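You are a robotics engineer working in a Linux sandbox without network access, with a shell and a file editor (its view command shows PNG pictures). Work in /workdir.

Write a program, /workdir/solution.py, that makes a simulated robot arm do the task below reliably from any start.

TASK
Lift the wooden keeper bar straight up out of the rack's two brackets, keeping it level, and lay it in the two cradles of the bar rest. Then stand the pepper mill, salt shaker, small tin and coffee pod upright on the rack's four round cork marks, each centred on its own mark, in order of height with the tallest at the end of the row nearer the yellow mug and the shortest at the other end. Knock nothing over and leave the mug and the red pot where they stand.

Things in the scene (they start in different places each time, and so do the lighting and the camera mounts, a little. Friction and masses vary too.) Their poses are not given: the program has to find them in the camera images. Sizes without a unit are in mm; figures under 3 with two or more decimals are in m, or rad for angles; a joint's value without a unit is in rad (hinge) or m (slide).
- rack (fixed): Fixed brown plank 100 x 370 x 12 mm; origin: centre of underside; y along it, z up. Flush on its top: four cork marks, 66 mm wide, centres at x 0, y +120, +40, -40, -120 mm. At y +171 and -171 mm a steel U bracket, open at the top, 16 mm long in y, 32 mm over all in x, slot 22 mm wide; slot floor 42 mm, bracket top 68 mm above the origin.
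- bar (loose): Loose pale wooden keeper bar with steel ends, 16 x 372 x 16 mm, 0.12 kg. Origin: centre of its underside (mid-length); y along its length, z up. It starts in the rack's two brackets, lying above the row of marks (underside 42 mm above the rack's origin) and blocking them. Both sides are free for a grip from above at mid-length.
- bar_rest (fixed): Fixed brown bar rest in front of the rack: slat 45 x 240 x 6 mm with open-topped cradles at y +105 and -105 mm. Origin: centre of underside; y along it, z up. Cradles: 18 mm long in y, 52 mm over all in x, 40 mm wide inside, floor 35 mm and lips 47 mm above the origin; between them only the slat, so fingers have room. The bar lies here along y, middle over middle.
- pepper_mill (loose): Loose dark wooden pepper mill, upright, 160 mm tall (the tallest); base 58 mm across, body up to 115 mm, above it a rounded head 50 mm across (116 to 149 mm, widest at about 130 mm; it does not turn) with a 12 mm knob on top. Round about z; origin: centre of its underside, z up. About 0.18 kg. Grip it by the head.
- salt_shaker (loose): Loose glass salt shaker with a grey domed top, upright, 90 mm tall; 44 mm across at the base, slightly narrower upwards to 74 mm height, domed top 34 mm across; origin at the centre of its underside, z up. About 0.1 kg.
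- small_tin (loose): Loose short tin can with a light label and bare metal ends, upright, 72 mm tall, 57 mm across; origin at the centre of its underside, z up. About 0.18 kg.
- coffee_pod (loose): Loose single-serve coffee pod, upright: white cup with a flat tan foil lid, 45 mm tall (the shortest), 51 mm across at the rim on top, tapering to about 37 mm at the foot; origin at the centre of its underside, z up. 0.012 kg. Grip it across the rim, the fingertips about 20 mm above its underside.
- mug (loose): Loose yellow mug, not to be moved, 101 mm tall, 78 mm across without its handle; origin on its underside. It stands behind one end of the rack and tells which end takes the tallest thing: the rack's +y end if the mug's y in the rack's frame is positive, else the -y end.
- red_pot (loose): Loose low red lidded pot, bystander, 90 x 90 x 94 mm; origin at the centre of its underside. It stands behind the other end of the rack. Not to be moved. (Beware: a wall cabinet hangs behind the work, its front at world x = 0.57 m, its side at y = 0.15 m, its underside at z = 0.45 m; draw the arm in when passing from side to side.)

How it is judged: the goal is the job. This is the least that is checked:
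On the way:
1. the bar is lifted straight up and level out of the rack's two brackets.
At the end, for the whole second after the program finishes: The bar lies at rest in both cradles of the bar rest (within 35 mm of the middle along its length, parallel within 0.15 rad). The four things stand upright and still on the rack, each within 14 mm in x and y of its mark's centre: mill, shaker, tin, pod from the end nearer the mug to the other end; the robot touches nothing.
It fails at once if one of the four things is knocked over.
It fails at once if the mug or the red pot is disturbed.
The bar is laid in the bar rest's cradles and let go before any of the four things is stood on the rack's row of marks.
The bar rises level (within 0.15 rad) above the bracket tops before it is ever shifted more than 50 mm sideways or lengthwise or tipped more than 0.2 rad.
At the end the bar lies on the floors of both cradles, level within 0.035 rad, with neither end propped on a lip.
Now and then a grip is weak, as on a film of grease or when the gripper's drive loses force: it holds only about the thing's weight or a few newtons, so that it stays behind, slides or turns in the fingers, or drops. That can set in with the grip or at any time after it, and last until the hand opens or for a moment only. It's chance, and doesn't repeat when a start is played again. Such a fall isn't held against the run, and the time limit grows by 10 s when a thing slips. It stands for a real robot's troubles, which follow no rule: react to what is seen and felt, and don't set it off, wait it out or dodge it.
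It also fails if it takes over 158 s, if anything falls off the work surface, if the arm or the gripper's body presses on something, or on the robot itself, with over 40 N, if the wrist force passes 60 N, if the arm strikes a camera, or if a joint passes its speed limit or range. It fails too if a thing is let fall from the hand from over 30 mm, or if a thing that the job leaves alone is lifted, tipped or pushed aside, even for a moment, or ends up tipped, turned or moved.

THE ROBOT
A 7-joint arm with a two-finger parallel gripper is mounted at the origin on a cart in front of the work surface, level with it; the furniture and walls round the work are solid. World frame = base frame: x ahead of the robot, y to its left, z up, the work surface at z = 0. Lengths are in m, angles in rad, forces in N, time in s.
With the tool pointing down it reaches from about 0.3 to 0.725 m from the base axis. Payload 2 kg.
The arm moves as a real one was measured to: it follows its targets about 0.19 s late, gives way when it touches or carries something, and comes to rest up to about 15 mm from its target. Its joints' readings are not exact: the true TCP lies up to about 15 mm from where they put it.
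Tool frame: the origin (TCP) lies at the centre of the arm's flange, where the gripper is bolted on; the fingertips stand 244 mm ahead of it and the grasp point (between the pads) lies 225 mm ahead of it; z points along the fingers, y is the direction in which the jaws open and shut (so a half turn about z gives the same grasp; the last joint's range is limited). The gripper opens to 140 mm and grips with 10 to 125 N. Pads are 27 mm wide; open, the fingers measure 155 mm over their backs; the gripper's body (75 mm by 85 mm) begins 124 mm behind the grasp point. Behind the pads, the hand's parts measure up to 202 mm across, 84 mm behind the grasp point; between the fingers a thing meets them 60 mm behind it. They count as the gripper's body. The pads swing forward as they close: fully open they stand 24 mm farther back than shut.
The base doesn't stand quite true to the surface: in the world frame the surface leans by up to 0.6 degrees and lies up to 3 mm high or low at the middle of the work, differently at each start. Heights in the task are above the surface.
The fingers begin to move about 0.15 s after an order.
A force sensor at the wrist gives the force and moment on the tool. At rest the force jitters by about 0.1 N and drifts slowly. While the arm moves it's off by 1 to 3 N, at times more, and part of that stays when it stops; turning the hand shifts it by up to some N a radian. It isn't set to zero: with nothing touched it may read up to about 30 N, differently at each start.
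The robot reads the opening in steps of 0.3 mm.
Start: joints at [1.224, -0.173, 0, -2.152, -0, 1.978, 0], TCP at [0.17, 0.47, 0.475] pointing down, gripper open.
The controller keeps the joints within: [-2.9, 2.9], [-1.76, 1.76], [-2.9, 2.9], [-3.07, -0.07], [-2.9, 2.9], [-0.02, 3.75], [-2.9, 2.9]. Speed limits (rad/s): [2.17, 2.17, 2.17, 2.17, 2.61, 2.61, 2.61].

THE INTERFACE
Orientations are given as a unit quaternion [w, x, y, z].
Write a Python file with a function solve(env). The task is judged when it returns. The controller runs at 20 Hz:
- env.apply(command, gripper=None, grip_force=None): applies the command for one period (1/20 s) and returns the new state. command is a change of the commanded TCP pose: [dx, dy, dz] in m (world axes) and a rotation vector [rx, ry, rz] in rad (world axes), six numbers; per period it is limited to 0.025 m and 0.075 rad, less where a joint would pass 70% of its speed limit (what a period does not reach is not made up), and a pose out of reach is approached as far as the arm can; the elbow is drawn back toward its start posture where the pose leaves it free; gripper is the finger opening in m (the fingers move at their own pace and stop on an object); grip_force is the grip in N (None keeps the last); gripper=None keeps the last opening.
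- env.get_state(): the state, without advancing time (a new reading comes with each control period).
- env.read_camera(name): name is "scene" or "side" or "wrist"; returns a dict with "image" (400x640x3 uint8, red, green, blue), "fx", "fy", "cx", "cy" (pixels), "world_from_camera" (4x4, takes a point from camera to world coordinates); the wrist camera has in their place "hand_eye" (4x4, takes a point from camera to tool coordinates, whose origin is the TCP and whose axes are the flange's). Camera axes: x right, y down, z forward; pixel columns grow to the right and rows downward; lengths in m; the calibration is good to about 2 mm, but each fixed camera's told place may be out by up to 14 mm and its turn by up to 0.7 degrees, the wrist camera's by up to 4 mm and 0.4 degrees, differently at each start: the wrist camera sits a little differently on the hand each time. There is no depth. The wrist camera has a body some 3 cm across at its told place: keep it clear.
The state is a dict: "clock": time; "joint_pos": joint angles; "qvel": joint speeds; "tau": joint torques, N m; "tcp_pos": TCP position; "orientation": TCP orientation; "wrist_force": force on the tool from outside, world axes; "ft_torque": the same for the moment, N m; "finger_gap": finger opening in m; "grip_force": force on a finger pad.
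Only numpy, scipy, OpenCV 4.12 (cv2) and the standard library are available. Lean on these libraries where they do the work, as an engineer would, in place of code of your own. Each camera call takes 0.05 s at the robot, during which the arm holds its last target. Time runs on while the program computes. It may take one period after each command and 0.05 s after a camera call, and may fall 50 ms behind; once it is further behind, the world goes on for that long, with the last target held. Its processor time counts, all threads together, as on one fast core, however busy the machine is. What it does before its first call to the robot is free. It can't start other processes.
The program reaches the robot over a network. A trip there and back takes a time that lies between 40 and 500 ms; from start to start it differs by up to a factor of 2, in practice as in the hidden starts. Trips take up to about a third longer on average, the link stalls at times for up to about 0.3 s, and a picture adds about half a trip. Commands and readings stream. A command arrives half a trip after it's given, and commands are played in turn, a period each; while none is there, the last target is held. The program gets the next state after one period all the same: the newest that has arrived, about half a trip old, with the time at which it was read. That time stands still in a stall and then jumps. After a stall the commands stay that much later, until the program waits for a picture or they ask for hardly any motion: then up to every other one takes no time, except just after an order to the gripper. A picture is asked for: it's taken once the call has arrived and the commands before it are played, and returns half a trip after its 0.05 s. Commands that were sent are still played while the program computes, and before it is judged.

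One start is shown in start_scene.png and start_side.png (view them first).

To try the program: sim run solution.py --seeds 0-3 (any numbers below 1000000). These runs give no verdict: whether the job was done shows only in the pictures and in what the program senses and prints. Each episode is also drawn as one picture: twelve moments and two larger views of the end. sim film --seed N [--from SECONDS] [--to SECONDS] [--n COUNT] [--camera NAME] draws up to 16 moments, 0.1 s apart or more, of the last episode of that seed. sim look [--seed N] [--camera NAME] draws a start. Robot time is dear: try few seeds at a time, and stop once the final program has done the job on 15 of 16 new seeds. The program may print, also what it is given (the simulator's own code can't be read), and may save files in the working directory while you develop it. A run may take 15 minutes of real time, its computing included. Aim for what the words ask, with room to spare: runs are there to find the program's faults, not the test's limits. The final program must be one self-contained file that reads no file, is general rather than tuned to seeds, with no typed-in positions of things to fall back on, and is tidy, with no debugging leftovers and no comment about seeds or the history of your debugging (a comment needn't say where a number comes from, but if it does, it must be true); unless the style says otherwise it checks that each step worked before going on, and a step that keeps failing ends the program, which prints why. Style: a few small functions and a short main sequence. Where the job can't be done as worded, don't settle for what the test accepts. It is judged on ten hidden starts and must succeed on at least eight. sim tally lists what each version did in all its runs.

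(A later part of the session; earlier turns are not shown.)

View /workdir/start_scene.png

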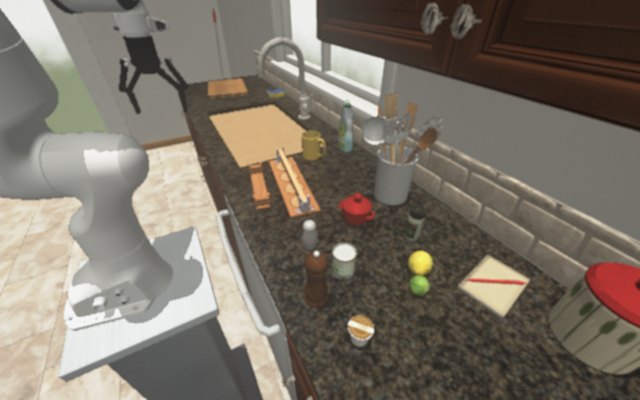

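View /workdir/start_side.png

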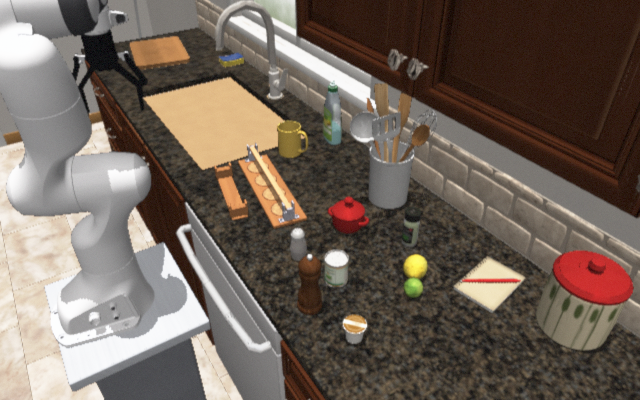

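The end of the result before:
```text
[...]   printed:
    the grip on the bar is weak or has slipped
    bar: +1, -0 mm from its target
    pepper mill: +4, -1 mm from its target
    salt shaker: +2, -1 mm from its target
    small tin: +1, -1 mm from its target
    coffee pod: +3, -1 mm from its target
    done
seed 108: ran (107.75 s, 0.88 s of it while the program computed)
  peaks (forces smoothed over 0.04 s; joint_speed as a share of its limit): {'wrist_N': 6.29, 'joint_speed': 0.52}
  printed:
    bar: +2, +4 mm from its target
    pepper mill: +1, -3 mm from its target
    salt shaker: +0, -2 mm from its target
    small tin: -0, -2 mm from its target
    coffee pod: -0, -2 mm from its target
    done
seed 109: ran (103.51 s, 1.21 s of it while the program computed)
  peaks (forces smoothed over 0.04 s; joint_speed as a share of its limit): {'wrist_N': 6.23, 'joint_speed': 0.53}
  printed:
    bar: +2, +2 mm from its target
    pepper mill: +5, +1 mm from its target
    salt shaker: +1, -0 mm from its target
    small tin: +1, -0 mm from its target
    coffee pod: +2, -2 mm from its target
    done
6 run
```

```bash
cd /workdir; sim run solution.py --seeds 110-114 | grep -v drawn
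```

```text
seed 110: ran (105.05 s, 0.57 s of it while the program computed)
  peaks (forces smoothed over 0.04 s; joint_speed as a share of its limit): {'wrist_N': 6.28, 'joint_speed': 0.51}
  printed:
    bar: +0, +5 mm from its target
    pepper mill: +3, -1 mm from its target
    salt shaker: +0, -1 mm from its target
    small tin: +1, -2 mm from its target
    coffee pod: -0, +0 mm from its target
    done
seed 111: ran (104.62 s, 0.72 s of it while the program computed)
  peaks (forces smoothed over 0.04 s; joint_speed as a share of its limit): {'wrist_N': 6.8, 'joint_speed': 0.52}
  printed:
    the grip on the coffee pod is weak or has slipped
    bar: +2, +3 mm from its target
    pepper mill: +3, -1 mm from its target
    salt shaker: +1, +0 mm from its target
    small tin: +1, -1 mm from its target
    coffee pod: +2, +0 mm from its target
    done
seed 112: ran (100.92 s, 1.18 s of it while the program computed)
  peaks (forces smoothed over 0.04 s; joint_speed as a share of its limit): {'wrist_N': 6.77, 'joint_speed': 0.52}
  printed:
    bar: +0, +4 mm from its target
    pepper mill: -1, -4 mm from its target
    salt shaker: +1, -1 mm from its target
    small tin: +1, -2 mm from its target
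    coffee pod: -1, +2 mm from its target
    done
seed 113: ran (103.67 s, 0.72 s of it while the program computed)
  peaks (forces smoothed over 0.04 s; joint_speed as a share of its limit): {'wrist_N': 6.32, 'joint_speed': 0.51}
  printed:
    the grip on the pepper mill is weak or has slipped
    bar: +2, +5 mm from its target
    pepper mill: +3, -1 mm from its target
    salt shaker: +1, -2 mm from its target
    small tin: +2, -2 mm from its target
    coffee pod: +2, -2 mm from its target
    done
seed 114: ran (101.82 s, 0.68 s of it while the program computed)
  peaks (forces smoothed over 0.04 s; joint_speed as a share of its limit): {'wrist_N': 7.24, 'joint_speed': 0.52}
  printed:
    bar: +1, +5 mm from its target
    pepper mill: +1, -1 mm from its target
    salt shaker: +1, +0 mm from its target
    small tin: -0, -1 mm from its target
    coffee pod: -0, -2 mm from its target
    done
5 run
```

```bash
cd /workdir && sim run solution.py --seeds 115-119 | grep -v drawn
```

```text
seed 115: ran (115.45 s, 0.98 s of it while the program computed)
  peaks (forces smoothed over 0.04 s; joint_speed as a share of its limit): {'wrist_N': 6.97, 'joint_speed': 0.52}
  printed:
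    the grip on the coffee pod is weak or has slipped
    bar: +3, +2 mm from its target
    pepper mill: +4, -0 mm from its target
    salt shaker: +1, -0 mm from its target
    small tin: +2, -1 mm from its target
    coffee pod: +1, +1 mm from its target
    done
seed 116: ran (102.77 s, 0.58 s of it while the program computed)
  peaks (forces smoothed over 0.04 s; joint_speed as a share of its limit): {'wrist_N': 6.45, 'joint_speed': 0.51}
  printed:
    bar: +2, +4 mm from its target
    pepper mill: +1, -2 mm from its target
    salt shaker: -0, -2 mm from its target
    small tin: +0, -2 mm from its target
    coffee pod: +1, -2 mm from its target
    done
seed 117: ran (110.72 s, 0.46 s of it while the program computed)
  peaks (forces smoothed over 0.04 s; joint_speed as a share of its limit): {'wrist_N': 8.44, 'joint_speed': 0.52}
  printed:
    the grip on the coffee pod is weak or has slipped
    bar: +0, +5 mm from its target
    pepper mill: +1, -6 mm from its target
    salt shaker: -1, -3 mm from its target
    small tin: +2, -2 mm from its target
    coffee pod: -0, -1 mm from its target
    done
seed 118: ran (102.44 s, 0.63 s of it while the program computed)
  peaks (forces smoothed over 0.04 s; joint_speed as a share of its limit): {'wrist_N': 5.6, 'joint_speed': 0.52}
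  printed:
    bar: +2, +5 mm from its target
    pepper mill: +0, -2 mm from its target
    salt shaker: +2, -2 mm from its target
    small tin: +1, -1 mm from its target
    coffee pod: +2, -2 mm from its target
    done
seed 119: ran (101.43 s, 1.24 s of it while the program computed)
  peaks (forces smoothed over 0.04 s; joint_speed as a share of its limit): {'wrist_N': 6.93, 'joint_speed': 0.52}
  printed:
    bar: +1, +4 mm from its target
    pepper mill: +1, -1 mm from its target
    salt shaker: -1, -4 mm from its target
    small tin: +2, -2 mm from its target
    coffee pod: +3, -1 mm from its target
    done
5 run
```

```bash
cd /workdir && sim tally; ls -t pics | head -20; python3 -c "
import cv2,glob,numpy as np,os
ims=[]
for s in range(104,120):
    f=max(glob.glob(f'pics/film_*_{s}.png'),key=os.path.getmtime)
    im=cv2.imread(f)[675:].copy()
    cv2.putText(im,str(s),(10,60),0,1.2,(0,0,255),3)
    ims.append(im)
print(ims[0].shape)
for k in range(4):
    cv2.imwrite(f'end{k}.png',np.vstack(ims[4*k:4*k+4]))
"
```

```text
versions 1-1: 1 runs
version 2, probe.py: 3 runs, on seeds 0-2; peak wrist force 2 N, highest fall 0 mm, largest shift of a thing to be left alone 0 mm
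version 3, probe.py: 4 runs, on seeds 14,17,20,36; peak wrist force 2 N, highest fall 0 mm, largest shift of a thing to be left alone 0 mm
version 4, dev.py: 1 runs, on seeds 0; peak wrist force 16 N, highest fall 0 mm, largest shift of a thing to be left alone 0 mm
version 5, dev.py: 2 runs, on seeds 0,14; peak wrist force 17 N, highest fall 6 mm, largest shift of a thing to be left alone 0 mm
version 6, dev.py: 2 runs, on seeds 0,14; peak wrist force 39 N, highest fall 0 mm, largest shift of a thing to be left alone 0 mm
version 7, dev.py: 2 runs, on seeds 0,36; peak wrist force 8 N, highest fall 0 mm, largest shift of a thing to be left alone 0 mm
version 8, dev.py: 6 runs, on seeds 1-6; peak wrist force 21 N, highest fall 0 mm, largest shift of a thing to be left alone 0 mm
version 9, dev.py: 4 runs, on seeds 4-5,7-8; peak wrist force 9 N, highest fall 0 mm, largest shift of a thing to be left alone 0 mm
version 10, dev.py: 4 runs, on seeds 9-12; peak wrist force 26 N, highest fall 67 mm, largest shift of a thing to be left alone 0 mm
version 11, dev.py: 3 runs, on seeds 13,15-16; peak wrist force 17 N, highest fall 54 mm, largest shift of a thing to be left alone 1 mm
version 12, solution.py: 4 runs, on seeds 100-103; peak wrist force 18 N, highest fall 1 mm, largest shift of a thing to be left alone 0 mm
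version 13, solution.py as it stands: 16 runs, on seeds 104-119; peak wrist force 8 N, highest fall 0 mm, largest shift of a thing to be left alone 0 mm
film_52_119.png
film_52_118.png
film_52_117.png
film_52_116.png
film_52_115.png
film_47_114.png
film_47_113.png
film_47_112.png
film_47_111.png
film_47_110.png
film_42_109.png
film_42_108.png
film_42_107.png
film_42_106.png
film_42_105.png
film_42_104.png
part_13_102.png
part_12_102.png
film_36_103.png
film_36_102.png
(450, 1200, 3)
```

View /workdir/end0.png

View /workdir/end1.png

View /workdir/end2.png

View /workdir/end3.png

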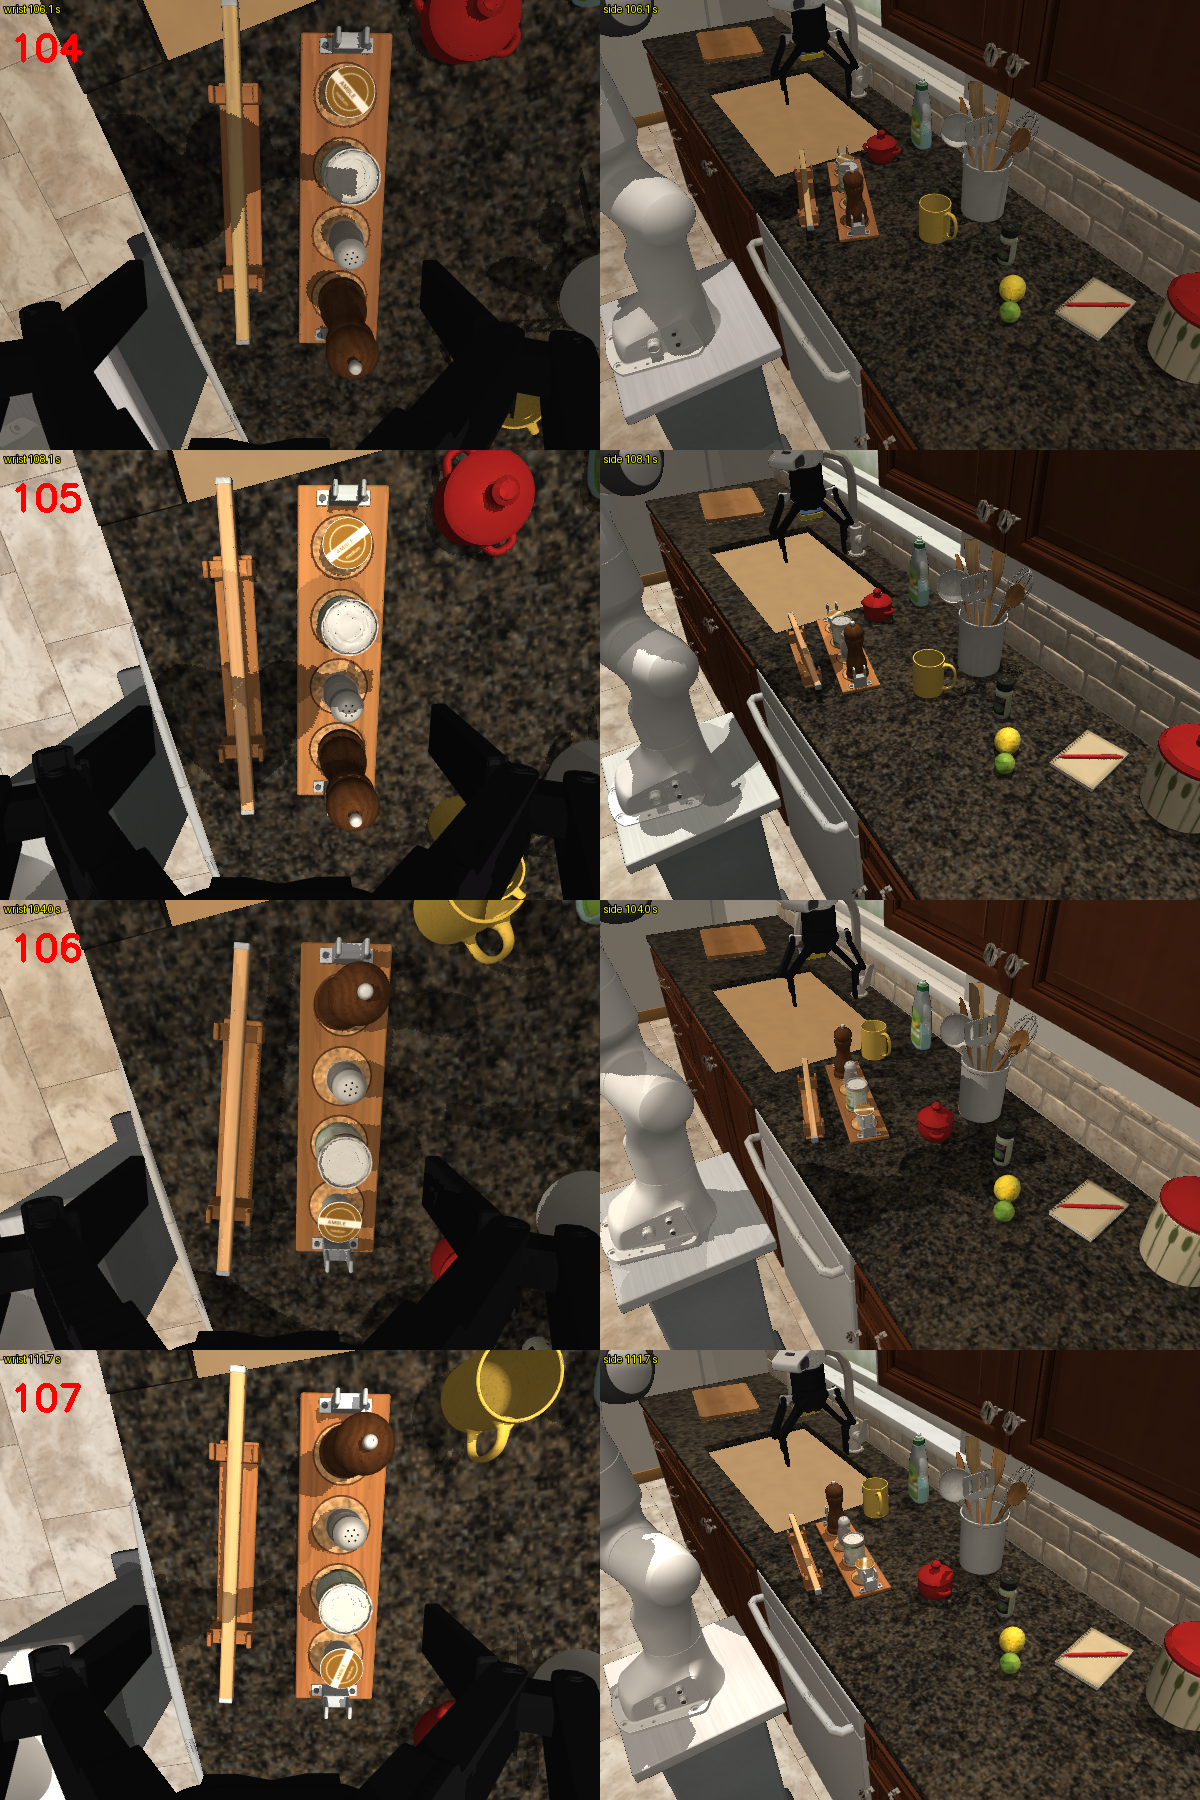

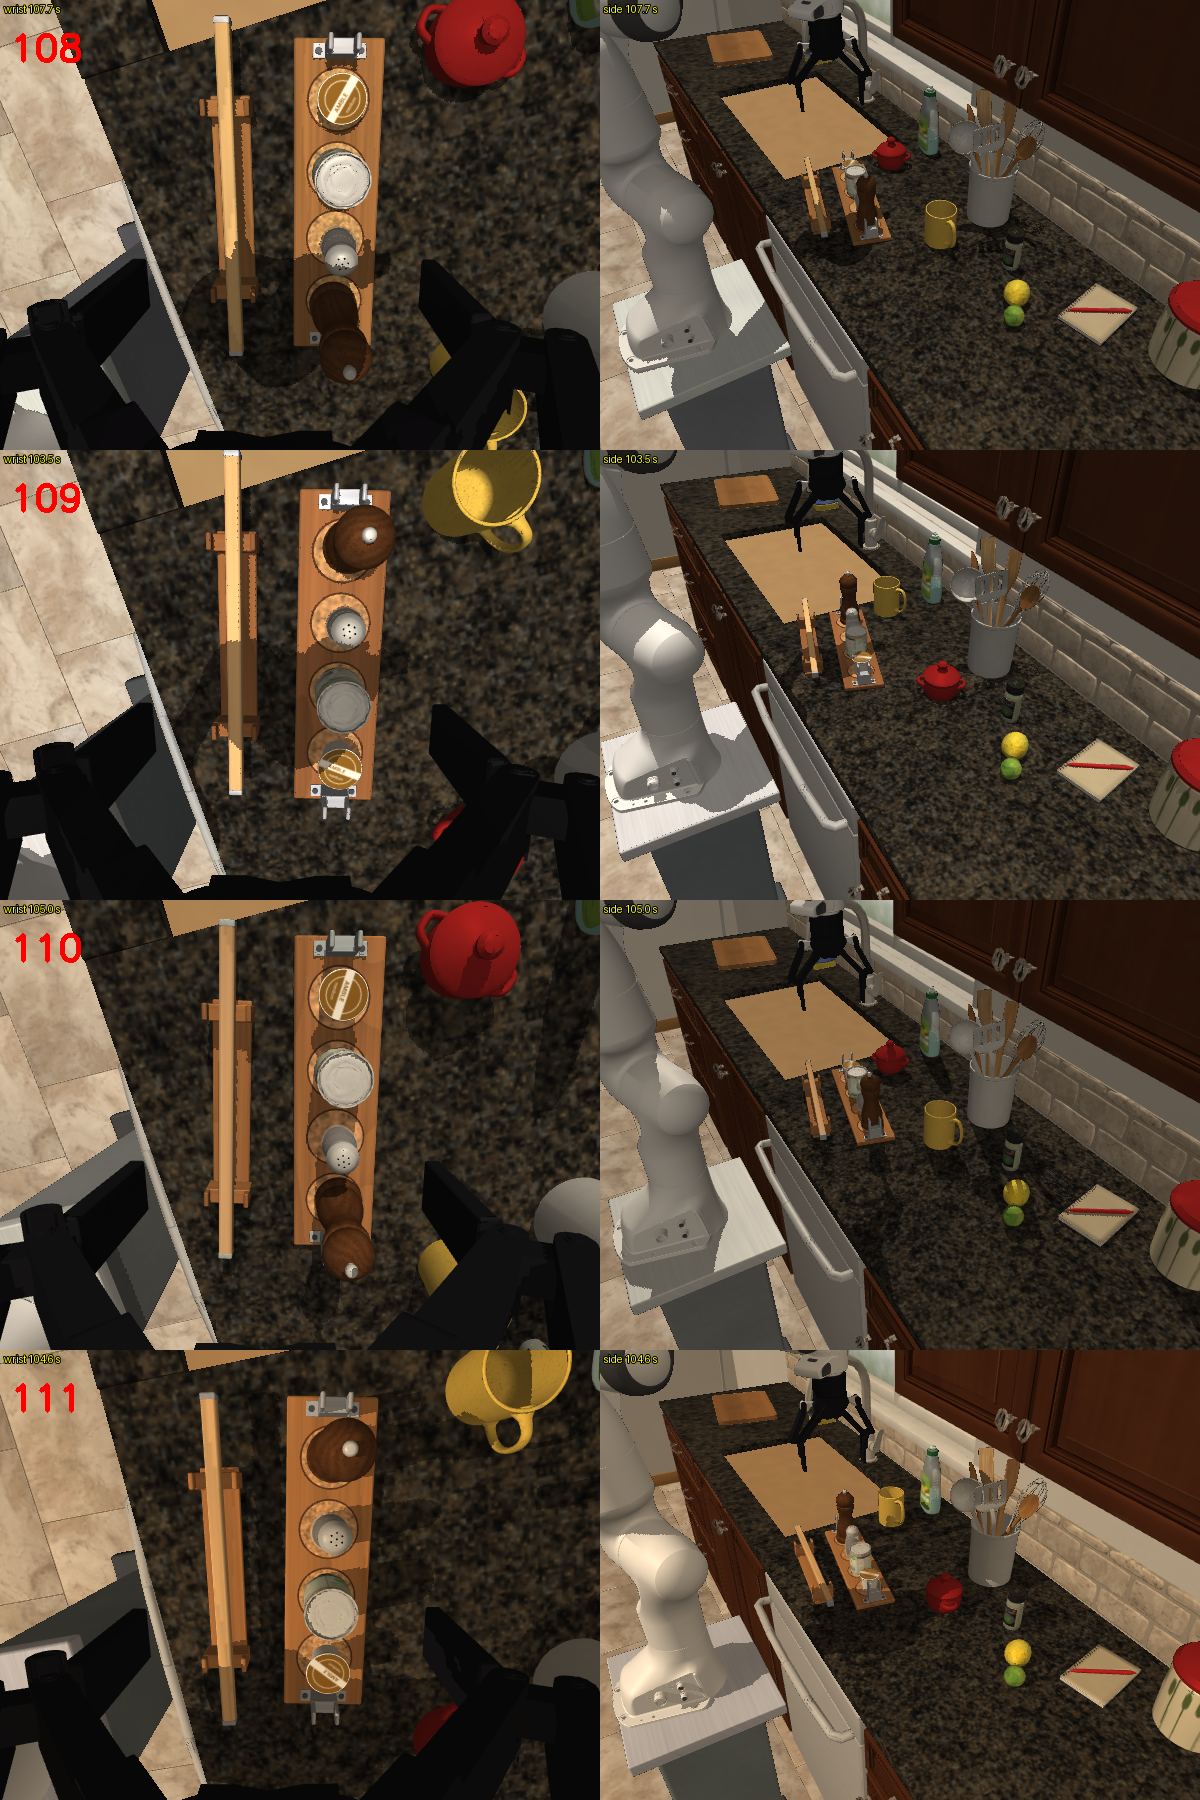

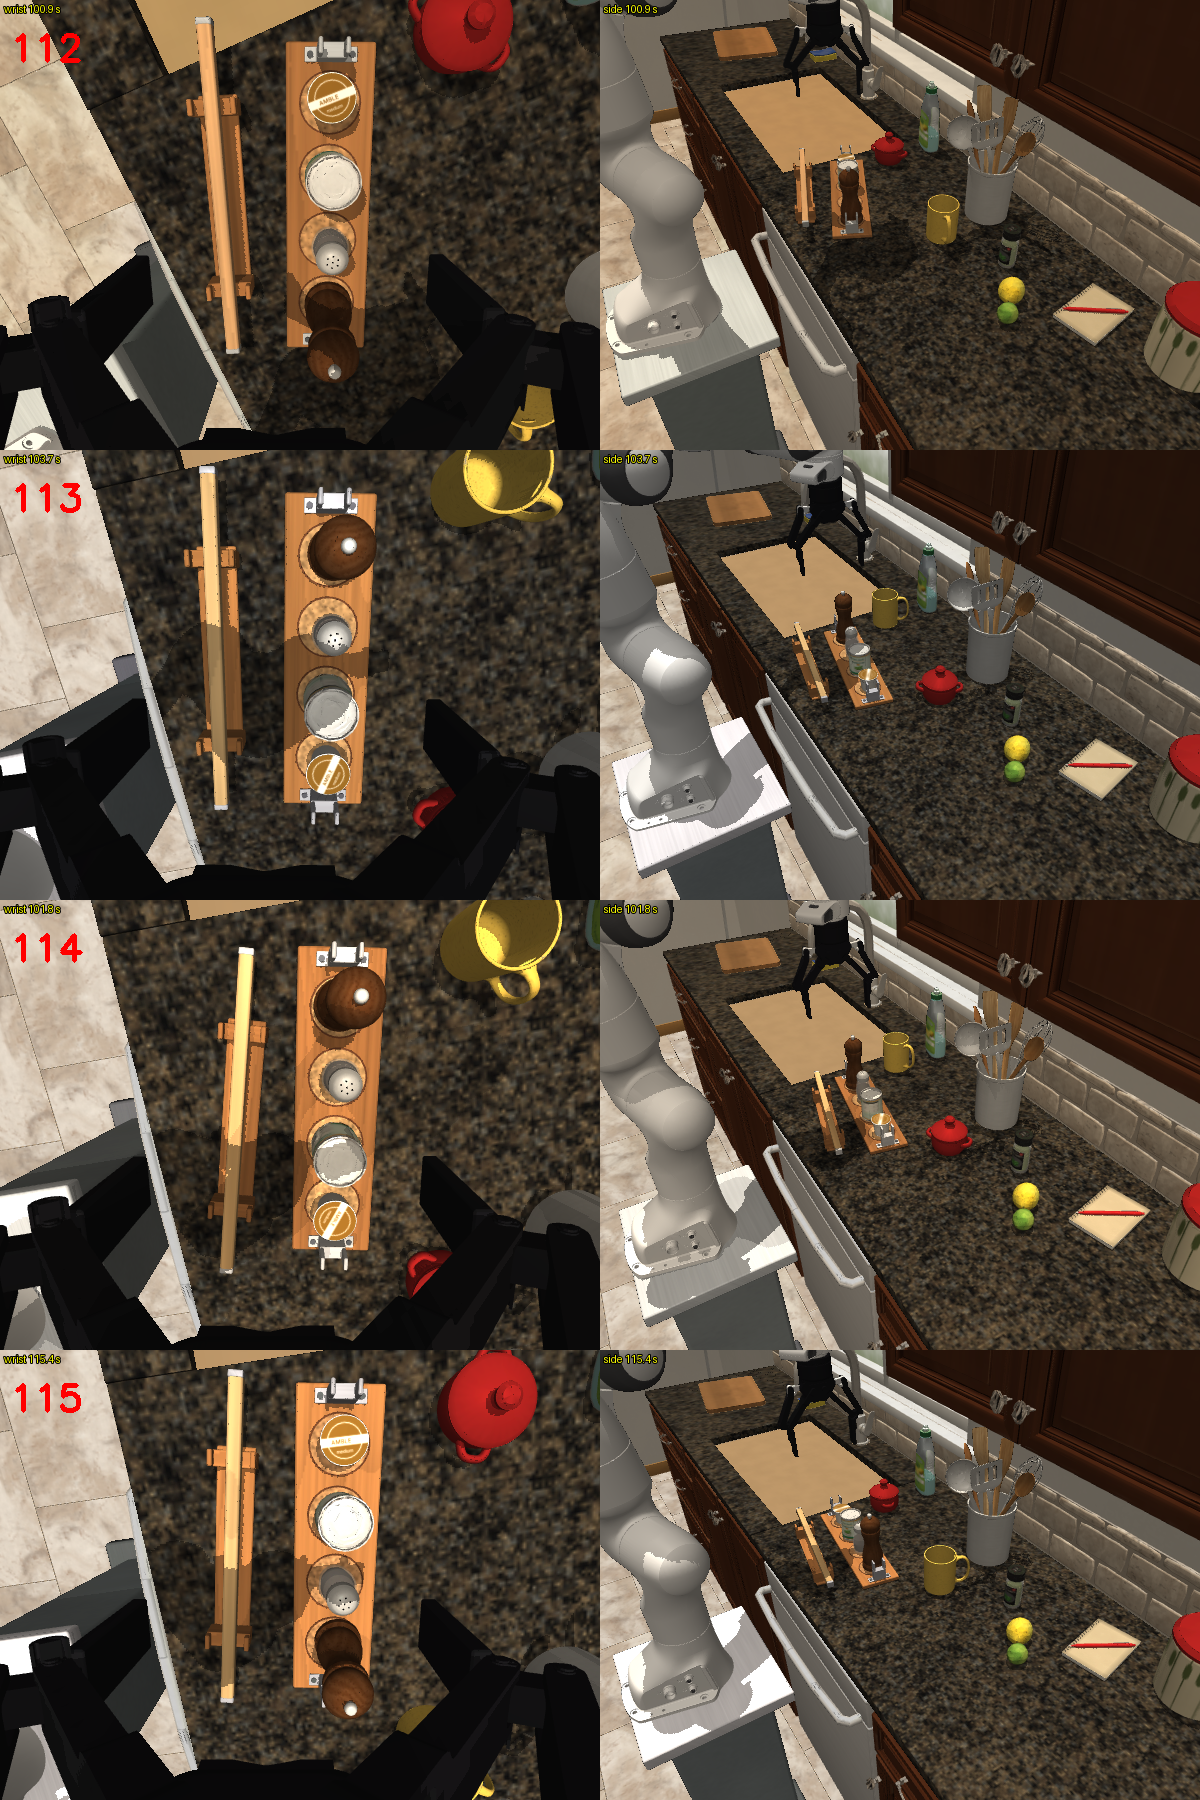

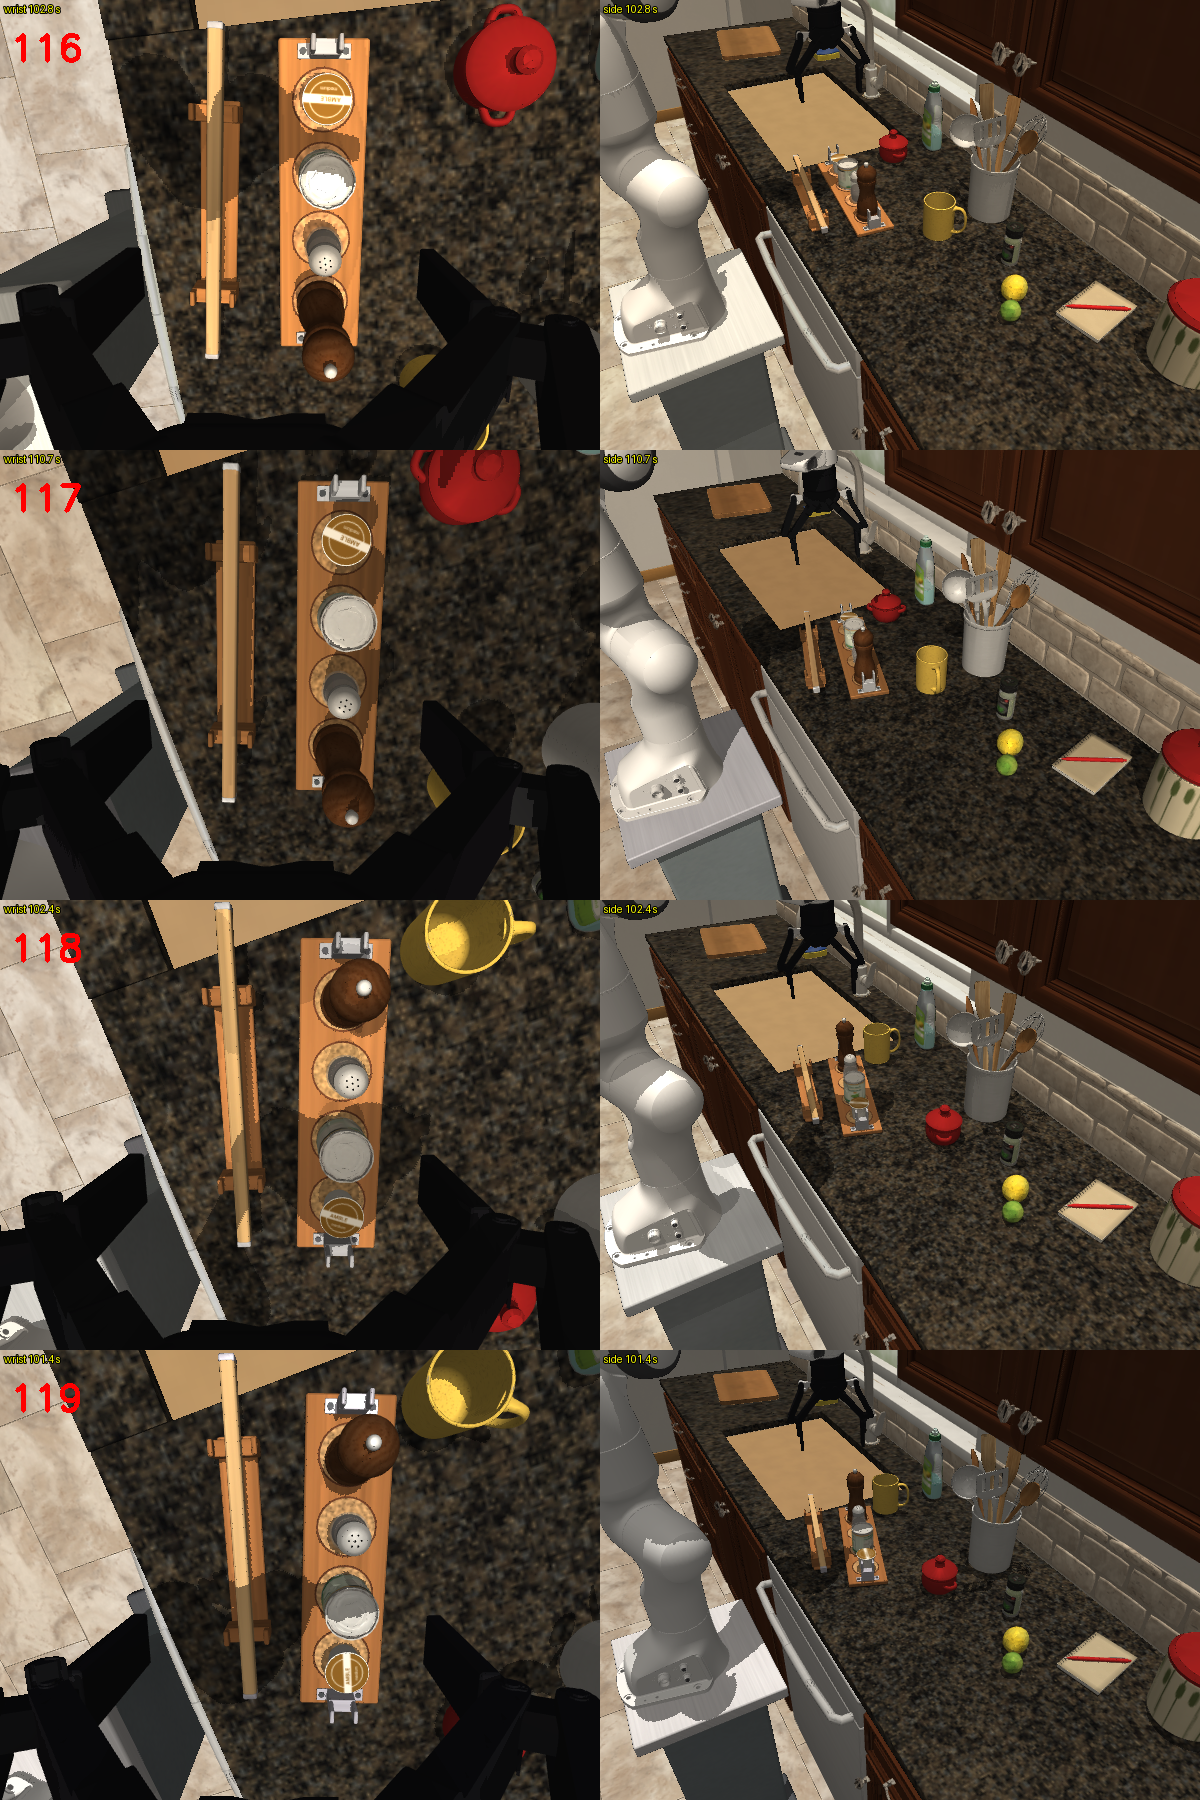

